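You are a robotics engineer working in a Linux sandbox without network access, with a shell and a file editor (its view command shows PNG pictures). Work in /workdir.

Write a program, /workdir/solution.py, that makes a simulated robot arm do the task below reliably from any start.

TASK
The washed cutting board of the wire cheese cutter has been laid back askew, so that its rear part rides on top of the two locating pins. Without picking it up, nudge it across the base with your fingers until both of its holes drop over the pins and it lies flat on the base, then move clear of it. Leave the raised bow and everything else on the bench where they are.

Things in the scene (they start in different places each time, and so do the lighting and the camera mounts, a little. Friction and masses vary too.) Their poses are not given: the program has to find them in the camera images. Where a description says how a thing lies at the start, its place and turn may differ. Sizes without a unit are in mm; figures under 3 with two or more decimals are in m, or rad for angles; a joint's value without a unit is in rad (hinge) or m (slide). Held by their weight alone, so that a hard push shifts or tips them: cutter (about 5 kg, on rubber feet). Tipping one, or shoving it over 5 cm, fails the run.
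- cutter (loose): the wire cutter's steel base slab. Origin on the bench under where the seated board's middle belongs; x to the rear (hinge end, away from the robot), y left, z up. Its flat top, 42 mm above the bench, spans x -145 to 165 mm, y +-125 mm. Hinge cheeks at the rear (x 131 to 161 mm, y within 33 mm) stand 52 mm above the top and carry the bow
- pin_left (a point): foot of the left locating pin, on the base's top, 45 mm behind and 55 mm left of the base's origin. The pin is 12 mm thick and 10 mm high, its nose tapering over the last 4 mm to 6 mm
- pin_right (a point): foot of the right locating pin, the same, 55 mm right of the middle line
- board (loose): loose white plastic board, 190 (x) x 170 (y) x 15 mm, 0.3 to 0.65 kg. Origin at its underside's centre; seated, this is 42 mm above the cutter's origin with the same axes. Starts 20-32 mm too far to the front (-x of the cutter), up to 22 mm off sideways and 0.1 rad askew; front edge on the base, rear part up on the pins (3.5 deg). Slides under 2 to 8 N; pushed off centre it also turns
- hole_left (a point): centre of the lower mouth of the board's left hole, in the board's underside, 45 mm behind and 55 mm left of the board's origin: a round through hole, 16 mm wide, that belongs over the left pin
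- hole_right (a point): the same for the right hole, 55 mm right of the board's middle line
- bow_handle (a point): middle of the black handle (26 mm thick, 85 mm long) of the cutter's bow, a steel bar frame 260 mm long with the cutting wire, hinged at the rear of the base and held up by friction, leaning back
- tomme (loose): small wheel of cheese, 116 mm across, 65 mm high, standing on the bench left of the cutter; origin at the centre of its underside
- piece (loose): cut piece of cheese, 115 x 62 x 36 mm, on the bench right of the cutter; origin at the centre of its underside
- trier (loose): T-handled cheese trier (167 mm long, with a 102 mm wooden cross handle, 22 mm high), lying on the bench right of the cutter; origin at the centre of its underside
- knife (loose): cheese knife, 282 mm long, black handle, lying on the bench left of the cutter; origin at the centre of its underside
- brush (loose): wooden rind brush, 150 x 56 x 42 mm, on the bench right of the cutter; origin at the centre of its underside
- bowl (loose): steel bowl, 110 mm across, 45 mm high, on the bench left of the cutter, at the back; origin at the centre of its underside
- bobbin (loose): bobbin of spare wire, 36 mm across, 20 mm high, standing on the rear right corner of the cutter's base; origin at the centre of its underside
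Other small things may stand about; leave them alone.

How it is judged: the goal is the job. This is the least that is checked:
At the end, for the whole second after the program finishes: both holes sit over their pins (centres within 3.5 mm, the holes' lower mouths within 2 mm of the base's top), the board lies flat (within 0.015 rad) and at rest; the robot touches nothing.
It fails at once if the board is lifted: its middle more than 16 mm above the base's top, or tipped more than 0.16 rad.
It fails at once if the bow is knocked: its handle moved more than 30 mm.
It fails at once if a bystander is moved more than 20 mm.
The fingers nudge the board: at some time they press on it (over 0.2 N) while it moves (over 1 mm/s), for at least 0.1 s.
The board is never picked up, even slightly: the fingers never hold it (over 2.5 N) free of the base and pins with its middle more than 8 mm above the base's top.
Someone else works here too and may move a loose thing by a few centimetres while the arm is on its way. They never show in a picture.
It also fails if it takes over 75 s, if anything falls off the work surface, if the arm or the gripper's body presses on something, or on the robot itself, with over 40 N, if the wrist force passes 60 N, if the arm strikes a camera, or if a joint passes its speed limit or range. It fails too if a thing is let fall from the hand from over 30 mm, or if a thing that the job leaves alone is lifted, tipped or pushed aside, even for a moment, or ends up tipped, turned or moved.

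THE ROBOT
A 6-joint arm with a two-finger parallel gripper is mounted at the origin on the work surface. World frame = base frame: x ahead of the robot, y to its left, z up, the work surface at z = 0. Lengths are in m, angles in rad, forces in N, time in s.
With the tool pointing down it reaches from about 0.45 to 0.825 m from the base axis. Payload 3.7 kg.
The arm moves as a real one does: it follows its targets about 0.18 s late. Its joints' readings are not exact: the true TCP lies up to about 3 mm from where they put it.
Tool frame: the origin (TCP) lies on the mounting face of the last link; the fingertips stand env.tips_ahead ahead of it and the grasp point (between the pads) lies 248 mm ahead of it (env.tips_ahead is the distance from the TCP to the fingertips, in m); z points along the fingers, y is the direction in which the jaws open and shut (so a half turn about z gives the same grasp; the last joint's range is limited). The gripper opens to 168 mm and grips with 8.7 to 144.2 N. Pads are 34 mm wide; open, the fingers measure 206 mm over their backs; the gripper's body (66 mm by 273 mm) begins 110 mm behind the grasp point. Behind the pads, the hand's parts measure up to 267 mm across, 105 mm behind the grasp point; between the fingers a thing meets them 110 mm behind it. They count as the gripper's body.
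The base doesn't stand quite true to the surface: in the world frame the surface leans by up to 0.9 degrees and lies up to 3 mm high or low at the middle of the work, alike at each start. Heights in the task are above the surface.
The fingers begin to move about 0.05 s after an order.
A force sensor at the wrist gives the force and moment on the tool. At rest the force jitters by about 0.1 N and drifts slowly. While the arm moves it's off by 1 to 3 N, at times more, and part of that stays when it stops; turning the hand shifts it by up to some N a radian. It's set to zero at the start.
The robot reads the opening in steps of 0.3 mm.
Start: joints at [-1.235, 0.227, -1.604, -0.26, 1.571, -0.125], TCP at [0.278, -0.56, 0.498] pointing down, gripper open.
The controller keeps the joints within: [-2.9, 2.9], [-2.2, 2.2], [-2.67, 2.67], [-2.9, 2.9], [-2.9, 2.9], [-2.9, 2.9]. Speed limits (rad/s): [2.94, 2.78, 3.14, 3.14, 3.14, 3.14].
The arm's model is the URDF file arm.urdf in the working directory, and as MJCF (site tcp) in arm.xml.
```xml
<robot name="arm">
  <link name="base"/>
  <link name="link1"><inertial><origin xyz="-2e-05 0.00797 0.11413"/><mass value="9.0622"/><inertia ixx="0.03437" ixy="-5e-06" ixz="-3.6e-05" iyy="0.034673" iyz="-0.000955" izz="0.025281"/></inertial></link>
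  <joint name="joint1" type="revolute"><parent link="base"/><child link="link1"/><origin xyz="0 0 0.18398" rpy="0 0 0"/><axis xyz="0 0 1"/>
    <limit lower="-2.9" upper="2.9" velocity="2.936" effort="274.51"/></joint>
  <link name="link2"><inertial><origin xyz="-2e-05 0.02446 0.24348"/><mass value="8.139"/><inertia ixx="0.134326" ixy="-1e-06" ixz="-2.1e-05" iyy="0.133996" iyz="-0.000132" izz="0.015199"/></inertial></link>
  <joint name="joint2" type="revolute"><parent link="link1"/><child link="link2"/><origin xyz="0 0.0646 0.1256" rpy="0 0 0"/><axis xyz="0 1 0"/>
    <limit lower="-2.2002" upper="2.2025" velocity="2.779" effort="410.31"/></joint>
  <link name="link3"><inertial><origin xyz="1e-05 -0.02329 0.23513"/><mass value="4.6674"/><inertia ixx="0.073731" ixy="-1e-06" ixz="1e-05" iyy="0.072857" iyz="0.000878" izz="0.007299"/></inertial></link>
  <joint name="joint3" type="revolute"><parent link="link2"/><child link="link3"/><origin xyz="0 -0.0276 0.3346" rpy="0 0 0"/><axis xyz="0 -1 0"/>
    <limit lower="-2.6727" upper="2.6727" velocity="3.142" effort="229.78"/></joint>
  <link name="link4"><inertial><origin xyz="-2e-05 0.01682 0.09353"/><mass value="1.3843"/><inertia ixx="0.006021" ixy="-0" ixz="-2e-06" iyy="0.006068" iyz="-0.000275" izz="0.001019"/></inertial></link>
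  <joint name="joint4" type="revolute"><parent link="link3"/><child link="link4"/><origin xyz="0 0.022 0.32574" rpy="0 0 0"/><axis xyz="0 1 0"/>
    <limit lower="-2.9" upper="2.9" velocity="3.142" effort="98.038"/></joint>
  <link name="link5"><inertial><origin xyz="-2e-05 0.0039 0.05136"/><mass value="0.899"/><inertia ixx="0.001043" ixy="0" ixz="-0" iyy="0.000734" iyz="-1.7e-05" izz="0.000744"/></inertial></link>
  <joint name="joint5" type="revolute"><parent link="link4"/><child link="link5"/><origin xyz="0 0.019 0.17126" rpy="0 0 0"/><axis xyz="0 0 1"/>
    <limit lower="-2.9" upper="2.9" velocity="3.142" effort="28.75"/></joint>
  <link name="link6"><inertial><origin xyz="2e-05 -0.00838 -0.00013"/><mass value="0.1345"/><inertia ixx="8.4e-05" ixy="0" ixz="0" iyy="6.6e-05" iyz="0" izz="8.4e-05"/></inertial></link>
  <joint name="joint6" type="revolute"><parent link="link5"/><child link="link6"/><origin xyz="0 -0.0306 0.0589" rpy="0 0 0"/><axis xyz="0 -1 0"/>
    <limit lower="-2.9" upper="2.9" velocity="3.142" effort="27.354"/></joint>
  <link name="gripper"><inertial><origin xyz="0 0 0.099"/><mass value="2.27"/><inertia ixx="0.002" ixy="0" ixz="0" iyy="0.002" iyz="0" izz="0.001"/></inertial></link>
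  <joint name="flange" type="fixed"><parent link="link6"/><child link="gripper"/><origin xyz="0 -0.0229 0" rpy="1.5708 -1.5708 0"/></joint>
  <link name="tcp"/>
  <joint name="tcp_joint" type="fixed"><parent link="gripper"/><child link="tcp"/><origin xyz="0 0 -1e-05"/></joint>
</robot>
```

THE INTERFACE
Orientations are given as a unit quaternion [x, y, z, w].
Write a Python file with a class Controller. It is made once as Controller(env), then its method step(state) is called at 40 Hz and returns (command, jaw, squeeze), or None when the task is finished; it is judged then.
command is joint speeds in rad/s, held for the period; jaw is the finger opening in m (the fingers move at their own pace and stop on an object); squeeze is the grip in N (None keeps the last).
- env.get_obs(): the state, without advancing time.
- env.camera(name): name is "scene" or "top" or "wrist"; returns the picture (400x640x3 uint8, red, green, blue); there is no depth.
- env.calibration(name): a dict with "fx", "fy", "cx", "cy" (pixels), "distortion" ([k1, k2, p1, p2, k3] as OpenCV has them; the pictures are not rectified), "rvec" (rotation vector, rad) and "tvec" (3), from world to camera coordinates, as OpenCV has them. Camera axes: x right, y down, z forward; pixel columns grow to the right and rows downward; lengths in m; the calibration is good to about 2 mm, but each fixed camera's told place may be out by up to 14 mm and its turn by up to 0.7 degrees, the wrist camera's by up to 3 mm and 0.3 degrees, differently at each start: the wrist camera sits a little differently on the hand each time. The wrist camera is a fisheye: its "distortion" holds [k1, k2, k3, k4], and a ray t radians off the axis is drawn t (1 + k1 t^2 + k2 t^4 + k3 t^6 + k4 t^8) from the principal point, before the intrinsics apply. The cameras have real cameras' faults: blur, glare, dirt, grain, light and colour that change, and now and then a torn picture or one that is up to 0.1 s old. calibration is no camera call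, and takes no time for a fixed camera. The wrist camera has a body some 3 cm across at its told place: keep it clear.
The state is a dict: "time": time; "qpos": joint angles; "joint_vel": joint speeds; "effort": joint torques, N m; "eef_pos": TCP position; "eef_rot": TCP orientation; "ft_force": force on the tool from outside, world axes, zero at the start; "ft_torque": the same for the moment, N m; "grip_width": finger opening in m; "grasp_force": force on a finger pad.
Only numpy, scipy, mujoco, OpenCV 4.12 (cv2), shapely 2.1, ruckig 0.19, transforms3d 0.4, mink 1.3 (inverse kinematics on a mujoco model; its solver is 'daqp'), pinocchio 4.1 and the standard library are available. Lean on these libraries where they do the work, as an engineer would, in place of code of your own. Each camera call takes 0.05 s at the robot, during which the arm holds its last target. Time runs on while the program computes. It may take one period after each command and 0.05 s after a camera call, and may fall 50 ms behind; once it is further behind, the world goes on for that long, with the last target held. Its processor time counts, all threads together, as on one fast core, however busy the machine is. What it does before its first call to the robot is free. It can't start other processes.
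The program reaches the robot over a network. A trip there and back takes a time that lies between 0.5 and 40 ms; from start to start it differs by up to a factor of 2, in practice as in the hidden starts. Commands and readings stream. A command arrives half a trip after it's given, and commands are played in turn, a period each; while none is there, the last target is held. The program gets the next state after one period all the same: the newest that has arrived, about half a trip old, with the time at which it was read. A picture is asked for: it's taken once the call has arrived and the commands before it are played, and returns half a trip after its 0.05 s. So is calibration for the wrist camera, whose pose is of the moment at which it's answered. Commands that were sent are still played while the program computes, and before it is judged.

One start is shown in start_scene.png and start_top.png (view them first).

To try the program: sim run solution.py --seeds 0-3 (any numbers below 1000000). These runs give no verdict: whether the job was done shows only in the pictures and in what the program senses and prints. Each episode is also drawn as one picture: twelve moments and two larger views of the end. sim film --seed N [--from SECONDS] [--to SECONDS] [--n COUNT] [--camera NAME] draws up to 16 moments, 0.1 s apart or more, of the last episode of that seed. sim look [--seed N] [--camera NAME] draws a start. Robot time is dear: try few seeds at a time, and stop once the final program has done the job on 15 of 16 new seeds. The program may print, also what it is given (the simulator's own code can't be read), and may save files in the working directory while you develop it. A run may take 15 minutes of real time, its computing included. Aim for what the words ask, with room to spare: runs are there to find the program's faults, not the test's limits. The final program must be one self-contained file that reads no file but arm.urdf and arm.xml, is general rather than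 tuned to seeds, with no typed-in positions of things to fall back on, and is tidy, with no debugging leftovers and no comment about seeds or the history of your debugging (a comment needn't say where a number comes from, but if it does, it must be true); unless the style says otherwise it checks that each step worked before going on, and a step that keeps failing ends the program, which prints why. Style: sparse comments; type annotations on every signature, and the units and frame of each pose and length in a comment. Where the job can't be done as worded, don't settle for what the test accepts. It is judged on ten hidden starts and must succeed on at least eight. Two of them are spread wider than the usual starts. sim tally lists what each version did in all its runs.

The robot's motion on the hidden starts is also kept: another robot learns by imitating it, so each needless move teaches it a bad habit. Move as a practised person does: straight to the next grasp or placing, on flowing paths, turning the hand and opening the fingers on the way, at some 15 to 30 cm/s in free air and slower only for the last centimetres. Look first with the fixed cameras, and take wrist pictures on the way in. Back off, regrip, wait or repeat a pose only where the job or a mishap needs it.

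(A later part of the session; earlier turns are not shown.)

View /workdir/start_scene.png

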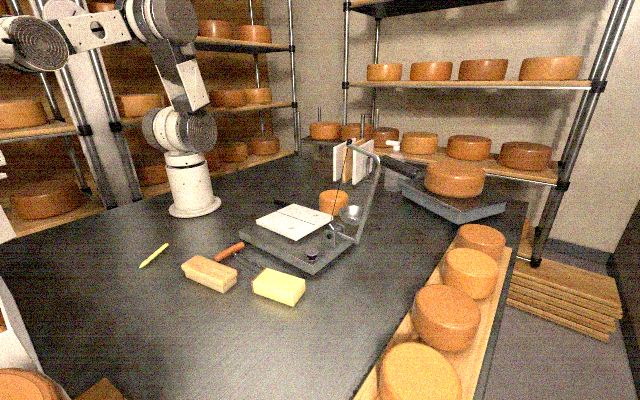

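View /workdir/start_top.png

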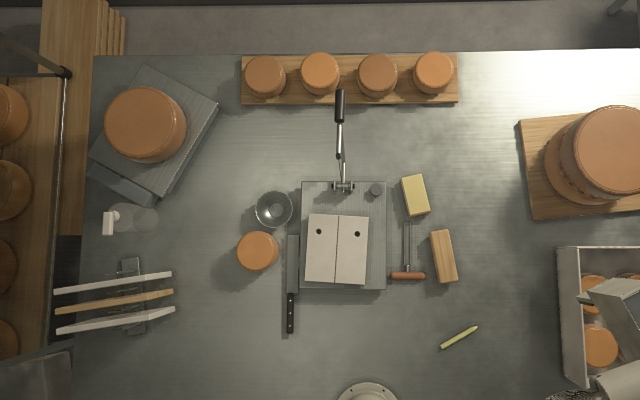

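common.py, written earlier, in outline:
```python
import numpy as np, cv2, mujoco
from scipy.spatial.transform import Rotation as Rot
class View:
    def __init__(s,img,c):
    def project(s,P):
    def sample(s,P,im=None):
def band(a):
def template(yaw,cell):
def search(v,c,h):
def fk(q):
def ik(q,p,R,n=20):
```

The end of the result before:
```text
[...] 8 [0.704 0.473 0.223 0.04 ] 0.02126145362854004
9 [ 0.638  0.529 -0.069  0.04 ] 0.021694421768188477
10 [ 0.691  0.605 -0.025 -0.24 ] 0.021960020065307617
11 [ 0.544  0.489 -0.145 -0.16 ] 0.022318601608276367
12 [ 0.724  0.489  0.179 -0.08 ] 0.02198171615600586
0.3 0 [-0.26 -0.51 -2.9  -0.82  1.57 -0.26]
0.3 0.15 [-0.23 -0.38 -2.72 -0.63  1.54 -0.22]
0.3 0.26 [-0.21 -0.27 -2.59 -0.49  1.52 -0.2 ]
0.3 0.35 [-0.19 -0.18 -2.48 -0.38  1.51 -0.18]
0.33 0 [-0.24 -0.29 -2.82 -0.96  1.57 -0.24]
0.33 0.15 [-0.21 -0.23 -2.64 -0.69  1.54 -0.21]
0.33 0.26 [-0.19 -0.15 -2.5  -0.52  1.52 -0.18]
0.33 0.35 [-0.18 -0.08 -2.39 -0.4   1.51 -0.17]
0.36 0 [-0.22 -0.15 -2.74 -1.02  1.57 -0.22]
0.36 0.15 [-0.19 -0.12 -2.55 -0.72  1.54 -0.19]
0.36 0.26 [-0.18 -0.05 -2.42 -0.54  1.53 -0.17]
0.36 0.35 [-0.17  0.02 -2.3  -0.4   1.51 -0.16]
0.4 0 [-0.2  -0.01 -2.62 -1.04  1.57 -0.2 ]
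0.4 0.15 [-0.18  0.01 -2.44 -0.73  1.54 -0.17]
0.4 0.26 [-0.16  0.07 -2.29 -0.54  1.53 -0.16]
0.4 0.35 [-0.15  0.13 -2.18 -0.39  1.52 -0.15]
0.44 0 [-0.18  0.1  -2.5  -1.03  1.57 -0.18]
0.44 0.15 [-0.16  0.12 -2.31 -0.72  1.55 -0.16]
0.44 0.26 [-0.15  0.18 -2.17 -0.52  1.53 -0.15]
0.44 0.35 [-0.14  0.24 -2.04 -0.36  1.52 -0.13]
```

```bash
cd /workdir; cat common.py > probe1.py; cat >> probe1.py <<'E'
import pickle
class Controller:
    def __init__(s,env):
        s.env=env; s.st=env.get_obs(); s.q=s.st['qpos'].copy(); s.g=s.run(); s.jaw=.168; s.L=[]
        p,R=fk(s.q); s.x=np.r_[p+R[:,2]*.26,np.arctan2(R[1,0],R[0,0]),0]
    def step(s,st):
        s.st=st; return next(s.g,None)
    def go(s,x,T):
        a=s.x.copy(); n=int(T*40)
        for i in range(1,n+1):
            u=i/n; u=u*u*(3-2*u); s.x=a+(np.array(x)-a)*u; R=hand(*s.x[3:]); q=ik(s.q,s.x[:3]-R[:,2]*.26,R,3); v=(q-s.q)*40; s.q=q
            yield v,s.jaw,10
    def shot(s,names=('wrist',)):
        yield from s.go(s.x,.5)
        for n in names:
            t=s.env.get_obs()['time'];im=s.env.camera(n);t1=s.env.get_obs()['time'];c=s.env.calibration(n);o=s.env.get_obs()
            s.L.append((n,im,c,o))
            if n=='wrist':
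                v=View(im,c);p,R=fk(o['qpos']); print(np.round([t,t1,o['time']],3),(o['qpos']-s.q).round(4),(R.T@(v.eye-p)).round(4),Rot.from_matrix(R.T@v.R.T).as_rotvec().round(4),o['ft_force'].round(1))
    def run(s):
        im=s.env.camera('top');c=s.env.calibration('top');s.L.append(('top',im,c,s.st))
        m,x,y,a=search(View(im,c),(.55,0),(.35,.45)); print(m,x,y,a)
        P=lambda u,v,z:[x+u*np.cos(a)-v*np.sin(a),y+u*np.sin(a)+v*np.cos(a),z,a,.26]
        s.jaw=0
        yield from s.go(P(-.03,-.2,.22),2); yield from s.shot()
        yield from s.go(P(-.03,-.04,.15),1); yield from s.shot()
        yield from s.go(P(0,-.12,.075),1); yield from s.shot(('wrist','scene'))
        s.jaw=.12
        yield from s.go(P(-.12,-.1,.10),.8)
        yield from s.go(P(-.12,0,.075),1); yield from s.shot(('wrist','scene'))
        pickle.dump(s.L,open('d/p1_%d_%d.pkl'%(x*1000,y*1000),'wb'))
E
sim run probe1.py --seeds 8-11; cat > t1.py <<'E'
import pickle,glob,cv2,numpy as np
fs=sorted(glob.glob('d/p1*'));print(fs)
L=[pickle.load(open(f,'rb')) for f in fs]
cv2.imwrite('d/m.png',np.vstack([np.hstack([l[i][1] for i in (2,3,5)]) for l in L])[...,::-1])
cv2.imwrite('d/m2.png',cv2.resize(np.vstack([np.hstack([l[i][1][80:300,160:440] for i in (4,6)]) for l in L[2:]])[...,::-1],None,fx=3,fy=3,interpolation=cv2.INTER_CUBIC))
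E
python t1.py
```

View /workdir/d/m.png

View /workdir/d/m2.png

```text
seed 8: ran (9.51 s, 0.05 s of it while the program computed)
  peaks (forces smoothed over 0.04 s; joint_speed as a share of its limit): {'wrist_N': 2.14, 'joint_speed': 0.32}
  printed:
    0.7135635614395142 0.45300000000000007 0.203 0.08000000000000074
    [2.6  2.65 2.65] [-0.0019 -0.0017  0.0003 -0.0006 -0.0002 -0.0002] [0.0967 0.0012 0.0402] [-0.2236 -0.2234  1.5591] [ 0.8  0.1 -0.3]
    [4.15 4.2  4.2 ] [-0.0015 -0.0016  0.0008 -0.0004 -0.0002 -0.0001] [0.0966 0.0012 0.0401] [-0.2236 -0.2233  1.5591] [ 0.8 -0.1 -0.1]
    [5.7  5.75 5.75] [ 0.0008 -0.0018  0.0009 -0.0004  0.0001  0.    ] [0.0966 0.0012 0.0401] [-0.2236 -0.2233  1.5591] [ 1.   0.2 -0.2]
    [8.108 8.158 8.158] [-0.0009 -0.0016  0.0007 -0.0004 -0.0001 -0.    ] [0.0966 0.0012 0.0401] [-0.2236 -0.2233  1.5591] [ 1.1 -0.1 -0.2]
seed 9: ran (9.51 s, 0.05 s of it while the program computed)
  peaks (forces smoothed over 0.04 s; joint_speed as a share of its limit): {'wrist_N': 1.91, 'joint_speed': 0.24}
  printed:
    0.7125511169433594 0.5370000000000001 -0.056999999999999995 0.0400000000000007
    [2.6  2.65 2.65] [-0.0012 -0.0012  0.0005 -0.0005 -0.0001 -0.    ] [0.0966 0.0012 0.0401] [-0.2236 -0.2233  1.5591] [-0.3  0.5 -0.3]
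    [4.15  4.2   4.208] [-0.0014 -0.0005  0.0011 -0.0004 -0.0002 -0.0001] [0.0966 0.0012 0.0401] [-0.2236 -0.2233  1.5591] [-0.1  0.4 -0.4]
    [5.708 5.758 5.758] [ 0.0005 -0.0021  0.0006 -0.0005  0.0001 -0.    ] [0.0966 0.0012 0.0401] [-0.2236 -0.2233  1.5591] [-0.2  0.3 -0.1]
    [8.108 8.158 8.158] [-0.0009 -0.0007  0.0009 -0.0005 -0.0001 -0.0001] [0.0966 0.0012 0.0401] [-0.2236 -0.2233  1.5592] [-0.   0.1 -0.3]
seed 10: ran (9.46 s)
  peaks (forces smoothed over 0.04 s; joint_speed as a share of its limit): {'wrist_N': 1.94, 'joint_speed': 0.24}
  printed:
    0.7579138875007629 0.5730000000000001 -0.029000000000000026 -0.1999999999999995
    [2.55 2.6  2.6 ] [-0.0012 -0.0013  0.0004 -0.0005 -0.0002  0.    ] [0.0966 0.0012 0.0401] [-0.2235 -0.2233  1.5591] [-0.  -0.5  0.1]
    [4.1   4.15  4.158] [-0.0014 -0.0013  0.0009 -0.0005 -0.0001 -0.    ] [0.0966 0.0012 0.0401] [-0.2236 -0.2233  1.5591] [ 0.  -0.5  0.3]
    [5.658 5.708 5.708] [ 0.0007 -0.0019  0.0007 -0.0005  0.0001  0.    ] [0.0966 0.0012 0.0401] [-0.2236 -0.2233  1.5591] [ 0.2 -0.2  0.2]
    [8.058 8.108 8.108] [-0.0009 -0.0011  0.0006 -0.0005 -0.0001 -0.    ] [0.0966 0.0012 0.0401] [-0.2236 -0.2234  1.5591] [-0.3 -0.3  0.1]
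seed 11: ran (9.51 s, 0.05 s of it while the program computed)
  peaks (forces smoothed over 0.04 s; joint_speed as a share of its limit): {'wrist_N': 1.94, 'joint_speed': 0.26}
  printed:
    0.5975875854492188 0.4690000000000001 -0.125 -0.15999999999999948
    [2.6  2.65 2.65] [-0.0009 -0.0008  0.0007 -0.0005 -0.0001 -0.    ] [0.0966 0.0012 0.0401] [-0.2236 -0.2233  1.5591] [ 0.6 -0.4  0.2]
    [4.15  4.2   4.208] [-0.0014 -0.001   0.0011 -0.0004 -0.0002 -0.0001] [0.0967 0.0012 0.0401] [-0.2236 -0.2234  1.5591] [ 0.3 -0.4  0. ]
    [5.708 5.758 5.758] [ 0.0005 -0.0021  0.0006 -0.0004  0.      0.    ] [0.0966 0.0012 0.0401] [-0.2236 -0.2233  1.5591] [ 0.4 -0.3 -0.2]
    [8.108 8.158 8.158] [-0.001  -0.0008  0.0009 -0.0004 -0.0001 -0.0001] [0.0966 0.0012 0.0401] [-0.2236 -0.2233  1.5592] [ 0.7 -0.2  0. ]
seed 8 drawn, picture: /workdir/pics/film_5_8.png
seed 9 drawn, picture: /workdir/pics/film_5_9.png
seed 10 drawn, picture: /workdir/pics/film_5_10.png
seed 11 drawn, picture: /workdir/pics/film_5_11.png
4 run
['d/p1_453_203.pkl', 'd/p1_469_-125.pkl', 'd/p1_537_-56.pkl', 'd/p1_573_-29.pkl']
```

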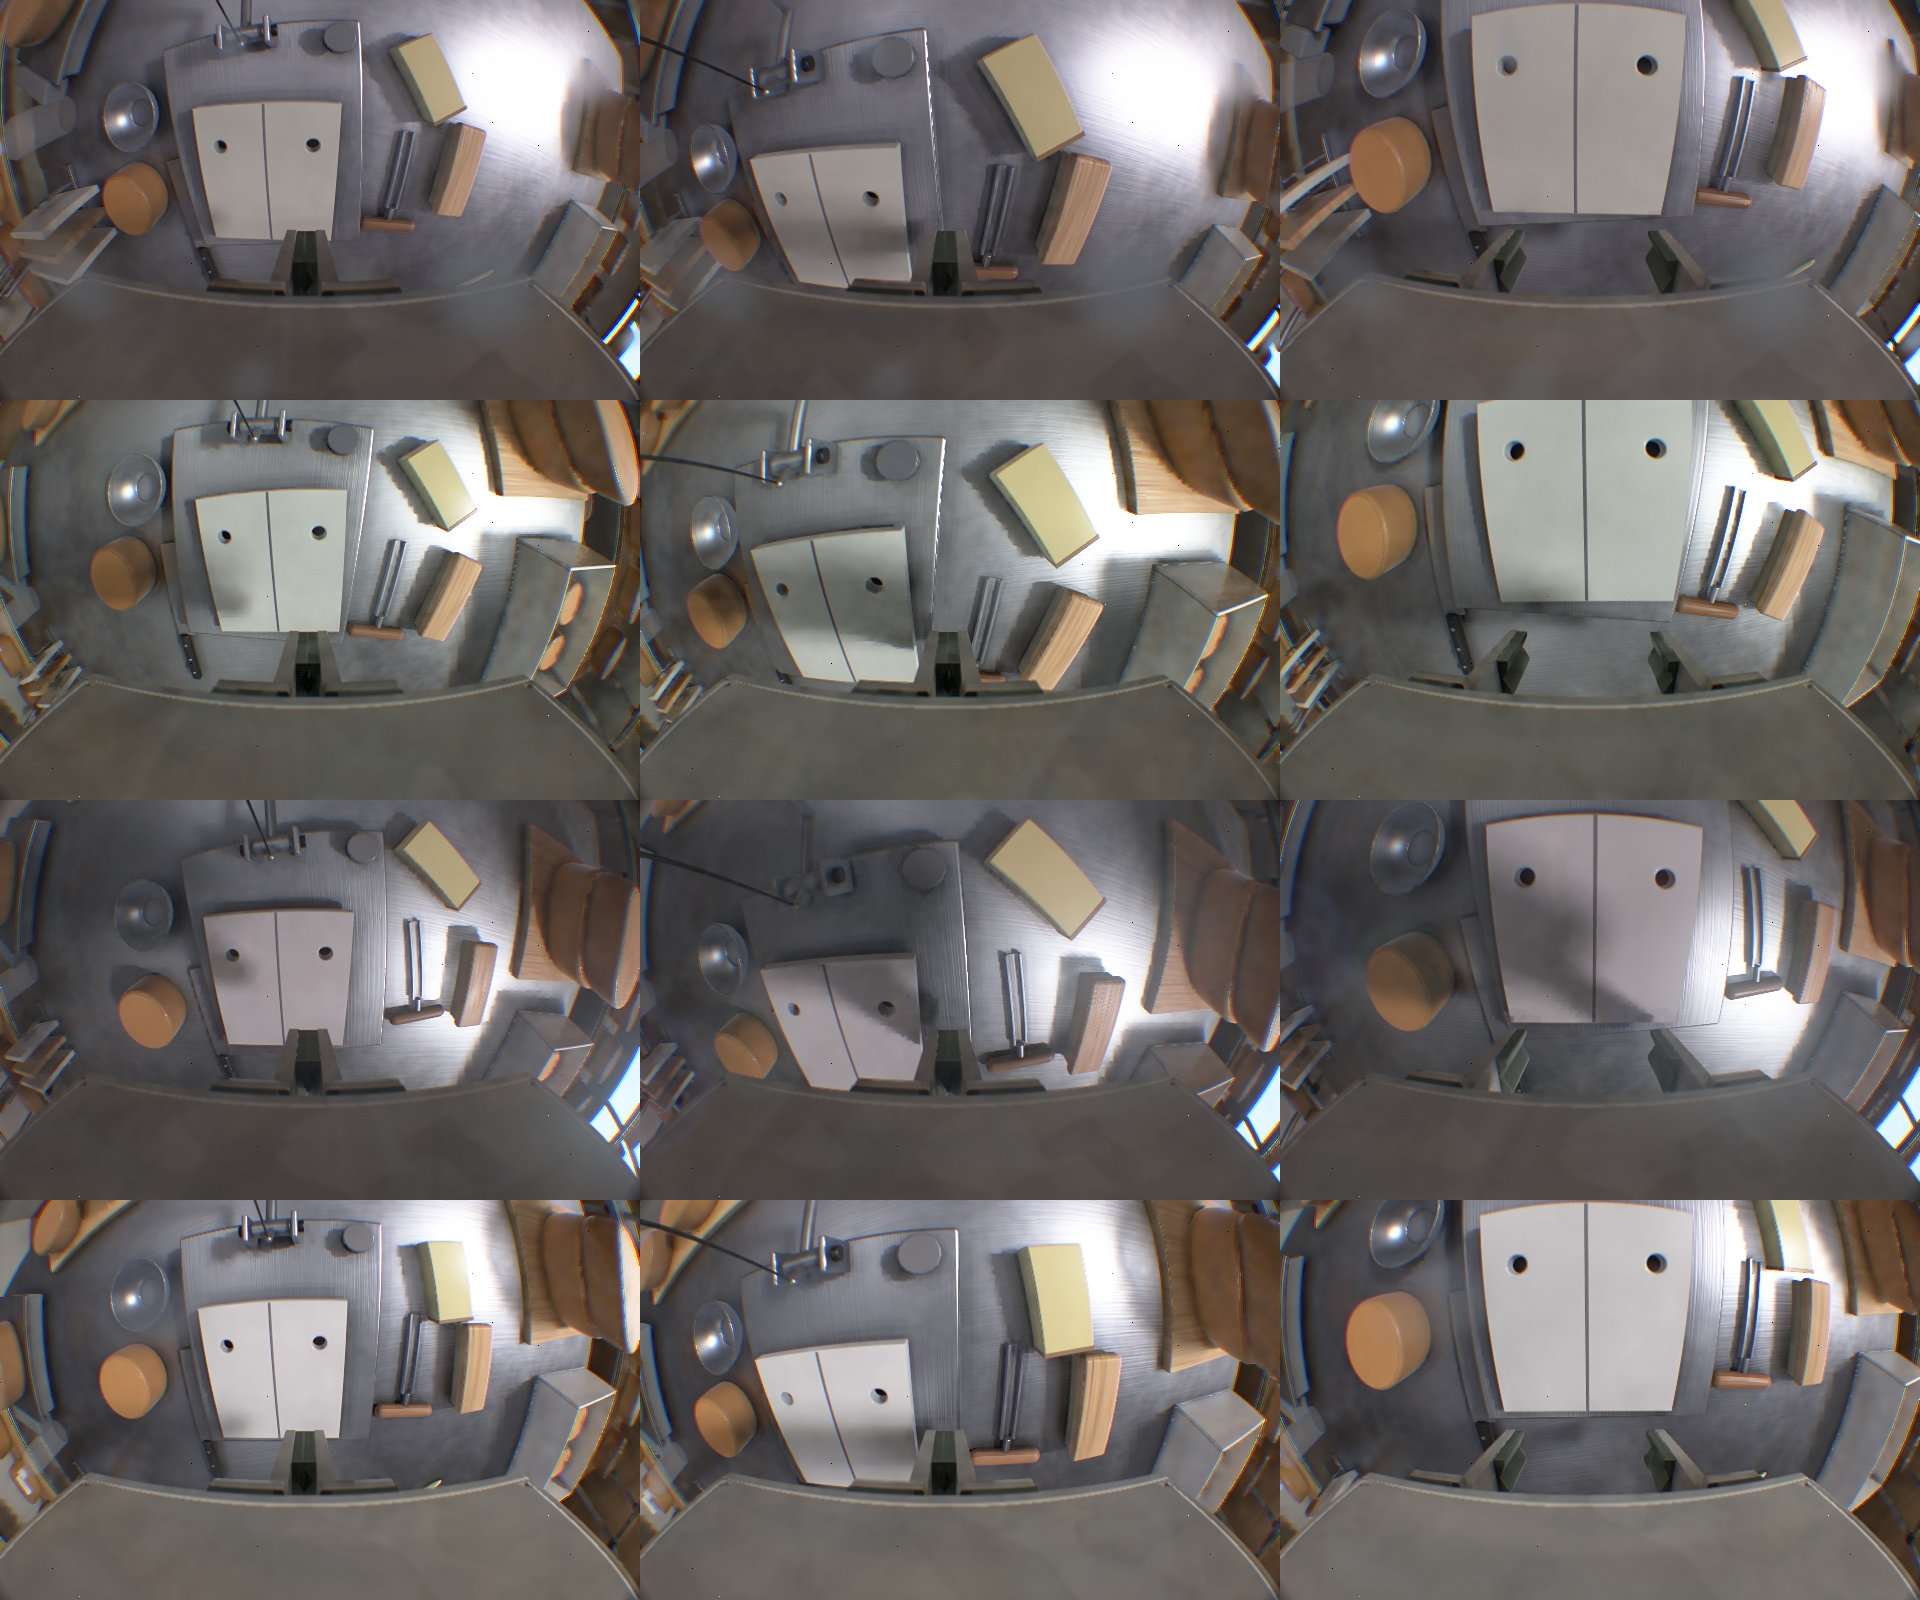

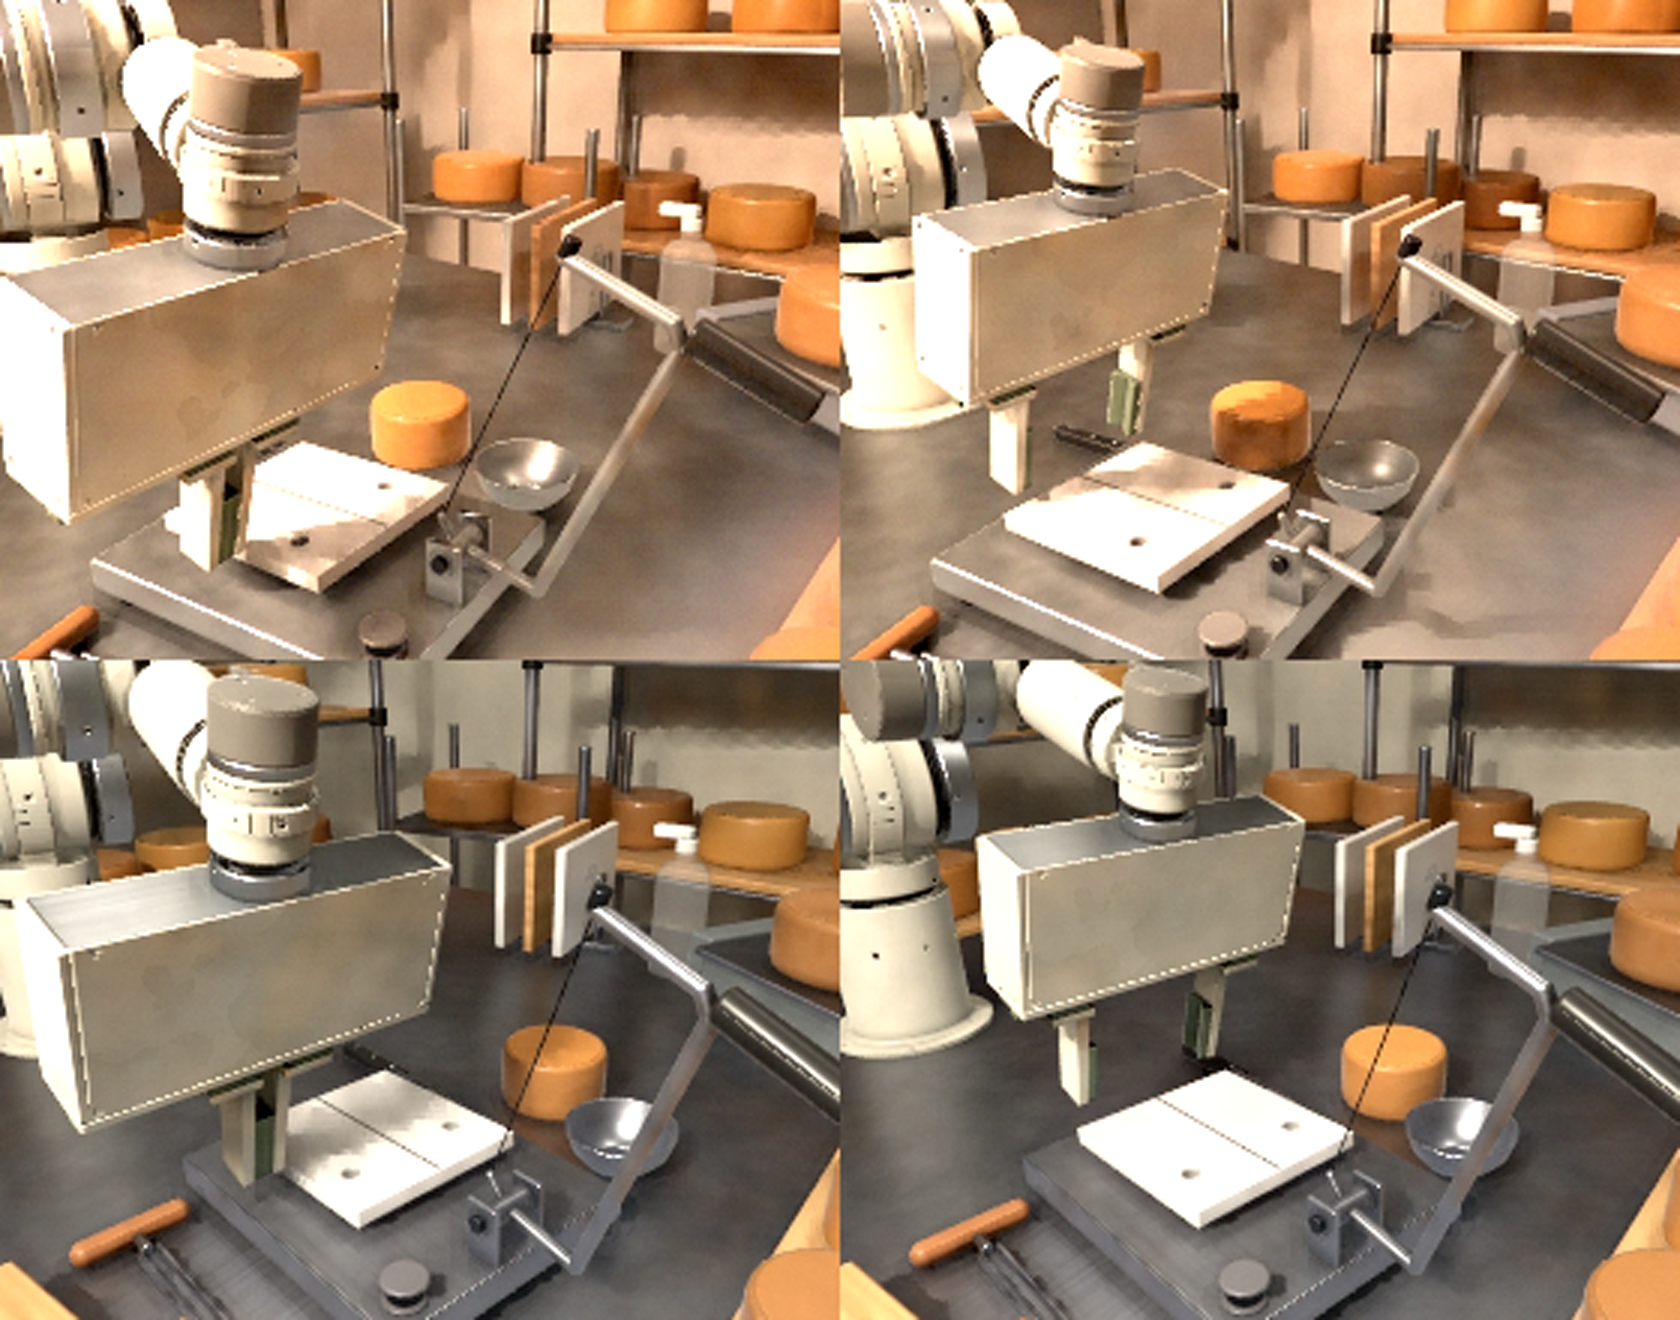

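```bash
cd /workdir; cat > fit.py <<'E'
from common import *
def rot(p): return Rot.from_euler('ZYX',p[3:6]).as_matrix()
def place(p,P): return P@rot(p).T+p[:3]
def feats():
    F=[]
    for s in (-1,1):
        F+=[(x,s*.085,0,s,0) for x in np.linspace(-.088,.088,23)]
        F+=[(s*.095,y,s,0,0) for y in np.linspace(-.078,.078,20)]
        F+=[(.045+.008*np.cos(a),s*.055+.008*np.sin(a),-np.cos(a),-np.sin(a),1) for a in np.arange(16)*np.pi/8]
    F+=[(x,0,0,1,2) for x in np.linspace(-.088,.088,23)]
    F=np.array(F); return np.c_[F[:,:2],np.full(len(F),.015)],np.c_[F[:,2:4],np.zeros(len(F))],F[:,4]
P,N,K=feats()
def clear(v,W,o):
    p,R=fk(o['qpos']); e=R.T@(v.eye-p); d=(W-p)@R-e
    uv=v.project(W); ok=(uv[...,0]>2)&(uv[...,0]<637)&(uv[...,1]>2)&(uv[...,1]<397)
    sl=d[...,0]/d[...,2]
    ok&=e[0]+sl*(.138-e[2])>.036
    at=e[0]+sl*(.262-e[2])<.02
    y=np.abs(e[1]+d[...,1]*(.017-e[0])/np.minimum(d[...,0],-1e-6))-o['grip_width']/2
    return ok&~(at&(y>-.03)&(y<.025))
def fitboard(v,p,o,sig=(1,1,.02,1,.05,.02)):
    p0=p.copy(); p=p.copy(); sig=np.array(sig)
    for rng in (.008,.004,.003):
        s=np.arange(-rng-.002,rng+.00201,.0005)
        W=place(p,P); Nw=N@rot(p).T; Tw=np.cross(Nw,rot(p)[:,2])*np.where(K==1,.0005,.002)[:,None]
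        L=W[:,None]+Nw[:,None]*s[None,:,None]
        a=np.log(sum(v.sample(L+k*Tw[:,None]) for k in (-1,0,1))/3+10)
        r=np.where((K==2)[:,None],(a[:,:-8]+a[:,8:])/2-(a[:,4:-4]+a[:,3:-5]+a[:,5:-3])/3,(a[:,2:-6]+a[:,3:-5]-a[:,6:-2]-a[:,5:-3])/2)
        i=r[:,1:-1].argmax(1)+1; n=np.arange(len(i)); l,m,h=r[n,i-1],r[n,i],r[n,i+1]
        off=s[4:-4][i]+.0005*np.clip((h-l)/(2*np.maximum(2*m-l-h,1e-6)),-1,1)
        vis=clear(v,W,o)&((K>0)|(((v.eye-W)*Nw).sum(1)<0.005)); ok=vis&(m>.03)
        uv=v.project(W+Nw*off[:,None])[ok]; t=(v.project(W+Tw)-v.project(W))[ok]; nn=np.c_[t[:,1],-t[:,0]]/np.linalg.norm(t,axis=1)[:,None]
        res=lambda p:((v.project(place(p,P[ok]))-uv)*nn).sum(1)
        for it in range(4):
            e=res(p); J=np.stack([(res(p+d)-e)/1e-5 for d in np.eye(6)*1e-5],1)
            sc=max(.4,2*np.median(abs(e))); w=1/(1+(e/sc)**2)**2/.5**2
            p=p-np.linalg.solve(J.T@(J*w[:,None])+np.diag(sig**-2.),J.T@(w*e)+(p-p0)/sig**2)
    return p,(abs(e)<.8).sum()/vis.sum(),[np.median((off)[ok&(K==k)]).round(5) for k in range(3)]
if __name__=='__main__':
  import pickle,glob,time
  np.set_printoptions(suppress=True,precision=4,linewidth=160)
  rows=[]
  for f in sorted(glob.glob('d/p1*')):
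    print(f); row=[]
    for j,(n,im,c,o) in enumerate(pickle.load(open(f,'rb'))):
        v=View(im,c)
        if n=='top': b=search(v,(.55,0),(.35,.45)); print(np.array(b))
        if n!='wrist': continue
        if j<3: m,x,y,a=search(v,b[1:3],(.2,.2)); p=np.array([x,y,.048,a,-.06,0])
        t=time.time();p,q,of=fitboard(v,p,o); print(round(m,2),p,round(q,2),np.array(of)*1e3,round(time.time()-t,3))
        X,Y=np.meshgrid(np.arange(.23,-.16,-.0008),np.arange(.19,-.19,-.0008),indexing='ij')
        a=np.log(v.sample(place(np.r_[p[:4],0,0],np.stack([X,Y,X*0-.006],-1)))+10)
        row.append(np.clip(128+(a-cv2.GaussianBlur(a,(0,0),8))*500,0,255))
    rows.append(np.hstack(row))
  cv2.imwrite('d/m.png',np.vstack(rows))
E
python fit.py
```

View /workdir/d/m.png

```text
d/p1_453_203.pkl
[0.7136 0.453  0.203  0.08  ]
0.7 [ 0.4572  0.2114  0.0487  0.0577 -0.0568  0.0012] 1.0 [0.08 0.07 0.01] 0.007
0.69 [ 0.4555  0.2125  0.0491  0.0588 -0.0588 -0.0019] 0.98 [0.05 0.16 0.04] 0.007
0.69 [ 0.4565  0.2117  0.0492  0.0589 -0.0546 -0.007 ] 0.99 [ 0.03 -0.1   0.  ] 0.007
0.69 [ 0.4545  0.2123  0.0488  0.0592 -0.0561  0.0001] 0.96 [-0.   -0.05 -0.  ] 0.008
d/p1_469_-125.pkl
[ 0.5976  0.469  -0.125  -0.16  ]
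0.69 [ 0.4858 -0.1275  0.0471 -0.1502 -0.0622 -0.0065] 0.98 [0.1  0.19 0.04] 0.008
0.69 [ 0.4849 -0.1268  0.0488 -0.1491 -0.0643 -0.0103] 0.95 [-0.01  0.28  0.03] 0.007
0.69 [ 0.4847 -0.1261  0.0468 -0.1506 -0.0614 -0.0063] 1.0 [0.07 0.04 0.02] 0.008
0.69 [ 0.4848 -0.1267  0.0493 -0.1494 -0.0614 -0.0087] 0.89 [0.   0.15 0.02] 0.007
d/p1_537_-56.pkl
[ 0.7126  0.537  -0.057   0.04  ]
0.72 [ 0.5307 -0.0643  0.048   0.0389 -0.0659  0.001 ] 0.99 [0.02 0.09 0.09] 0.008
0.68 [ 0.5296 -0.0641  0.0493  0.0395 -0.0619 -0.0058] 0.99 [-0.01  0.11  0.07] 0.007
0.68 [ 0.5298 -0.0645  0.0489  0.042  -0.0586 -0.006 ] 0.94 [ 0.02 -0.06  0.03] 0.008
0.68 [ 0.5287 -0.0644  0.0497  0.0394 -0.0649 -0.0021] 0.87 [-0.01 -0.1   0.07] 0.008
d/p1_573_-29.pkl
[ 0.7579  0.573  -0.029  -0.2   ]
0.76 [ 0.5777 -0.0292  0.0459 -0.1906 -0.0486  0.006 ] 0.99 [0.02 0.02 0.01] 0.007
0.69 [ 0.5771 -0.0298  0.0473 -0.1952 -0.0615  0.0008] 0.96 [0.03 0.19 0.03] 0.008
0.69 [ 0.5771 -0.0307  0.0473 -0.1963 -0.0589 -0.0017] 0.94 [0.01 0.   0.02] 0.007
0.69 [ 0.5764 -0.03    0.047  -0.1946 -0.0559  0.0003] 0.93 [-0.01  0.2   0.01] 0.008
[ WARN:0@1.002] global loadsave.cpp:1063 imwrite_ Unsupported depth image for selected encoder is fallbacked to CV_8U.
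```

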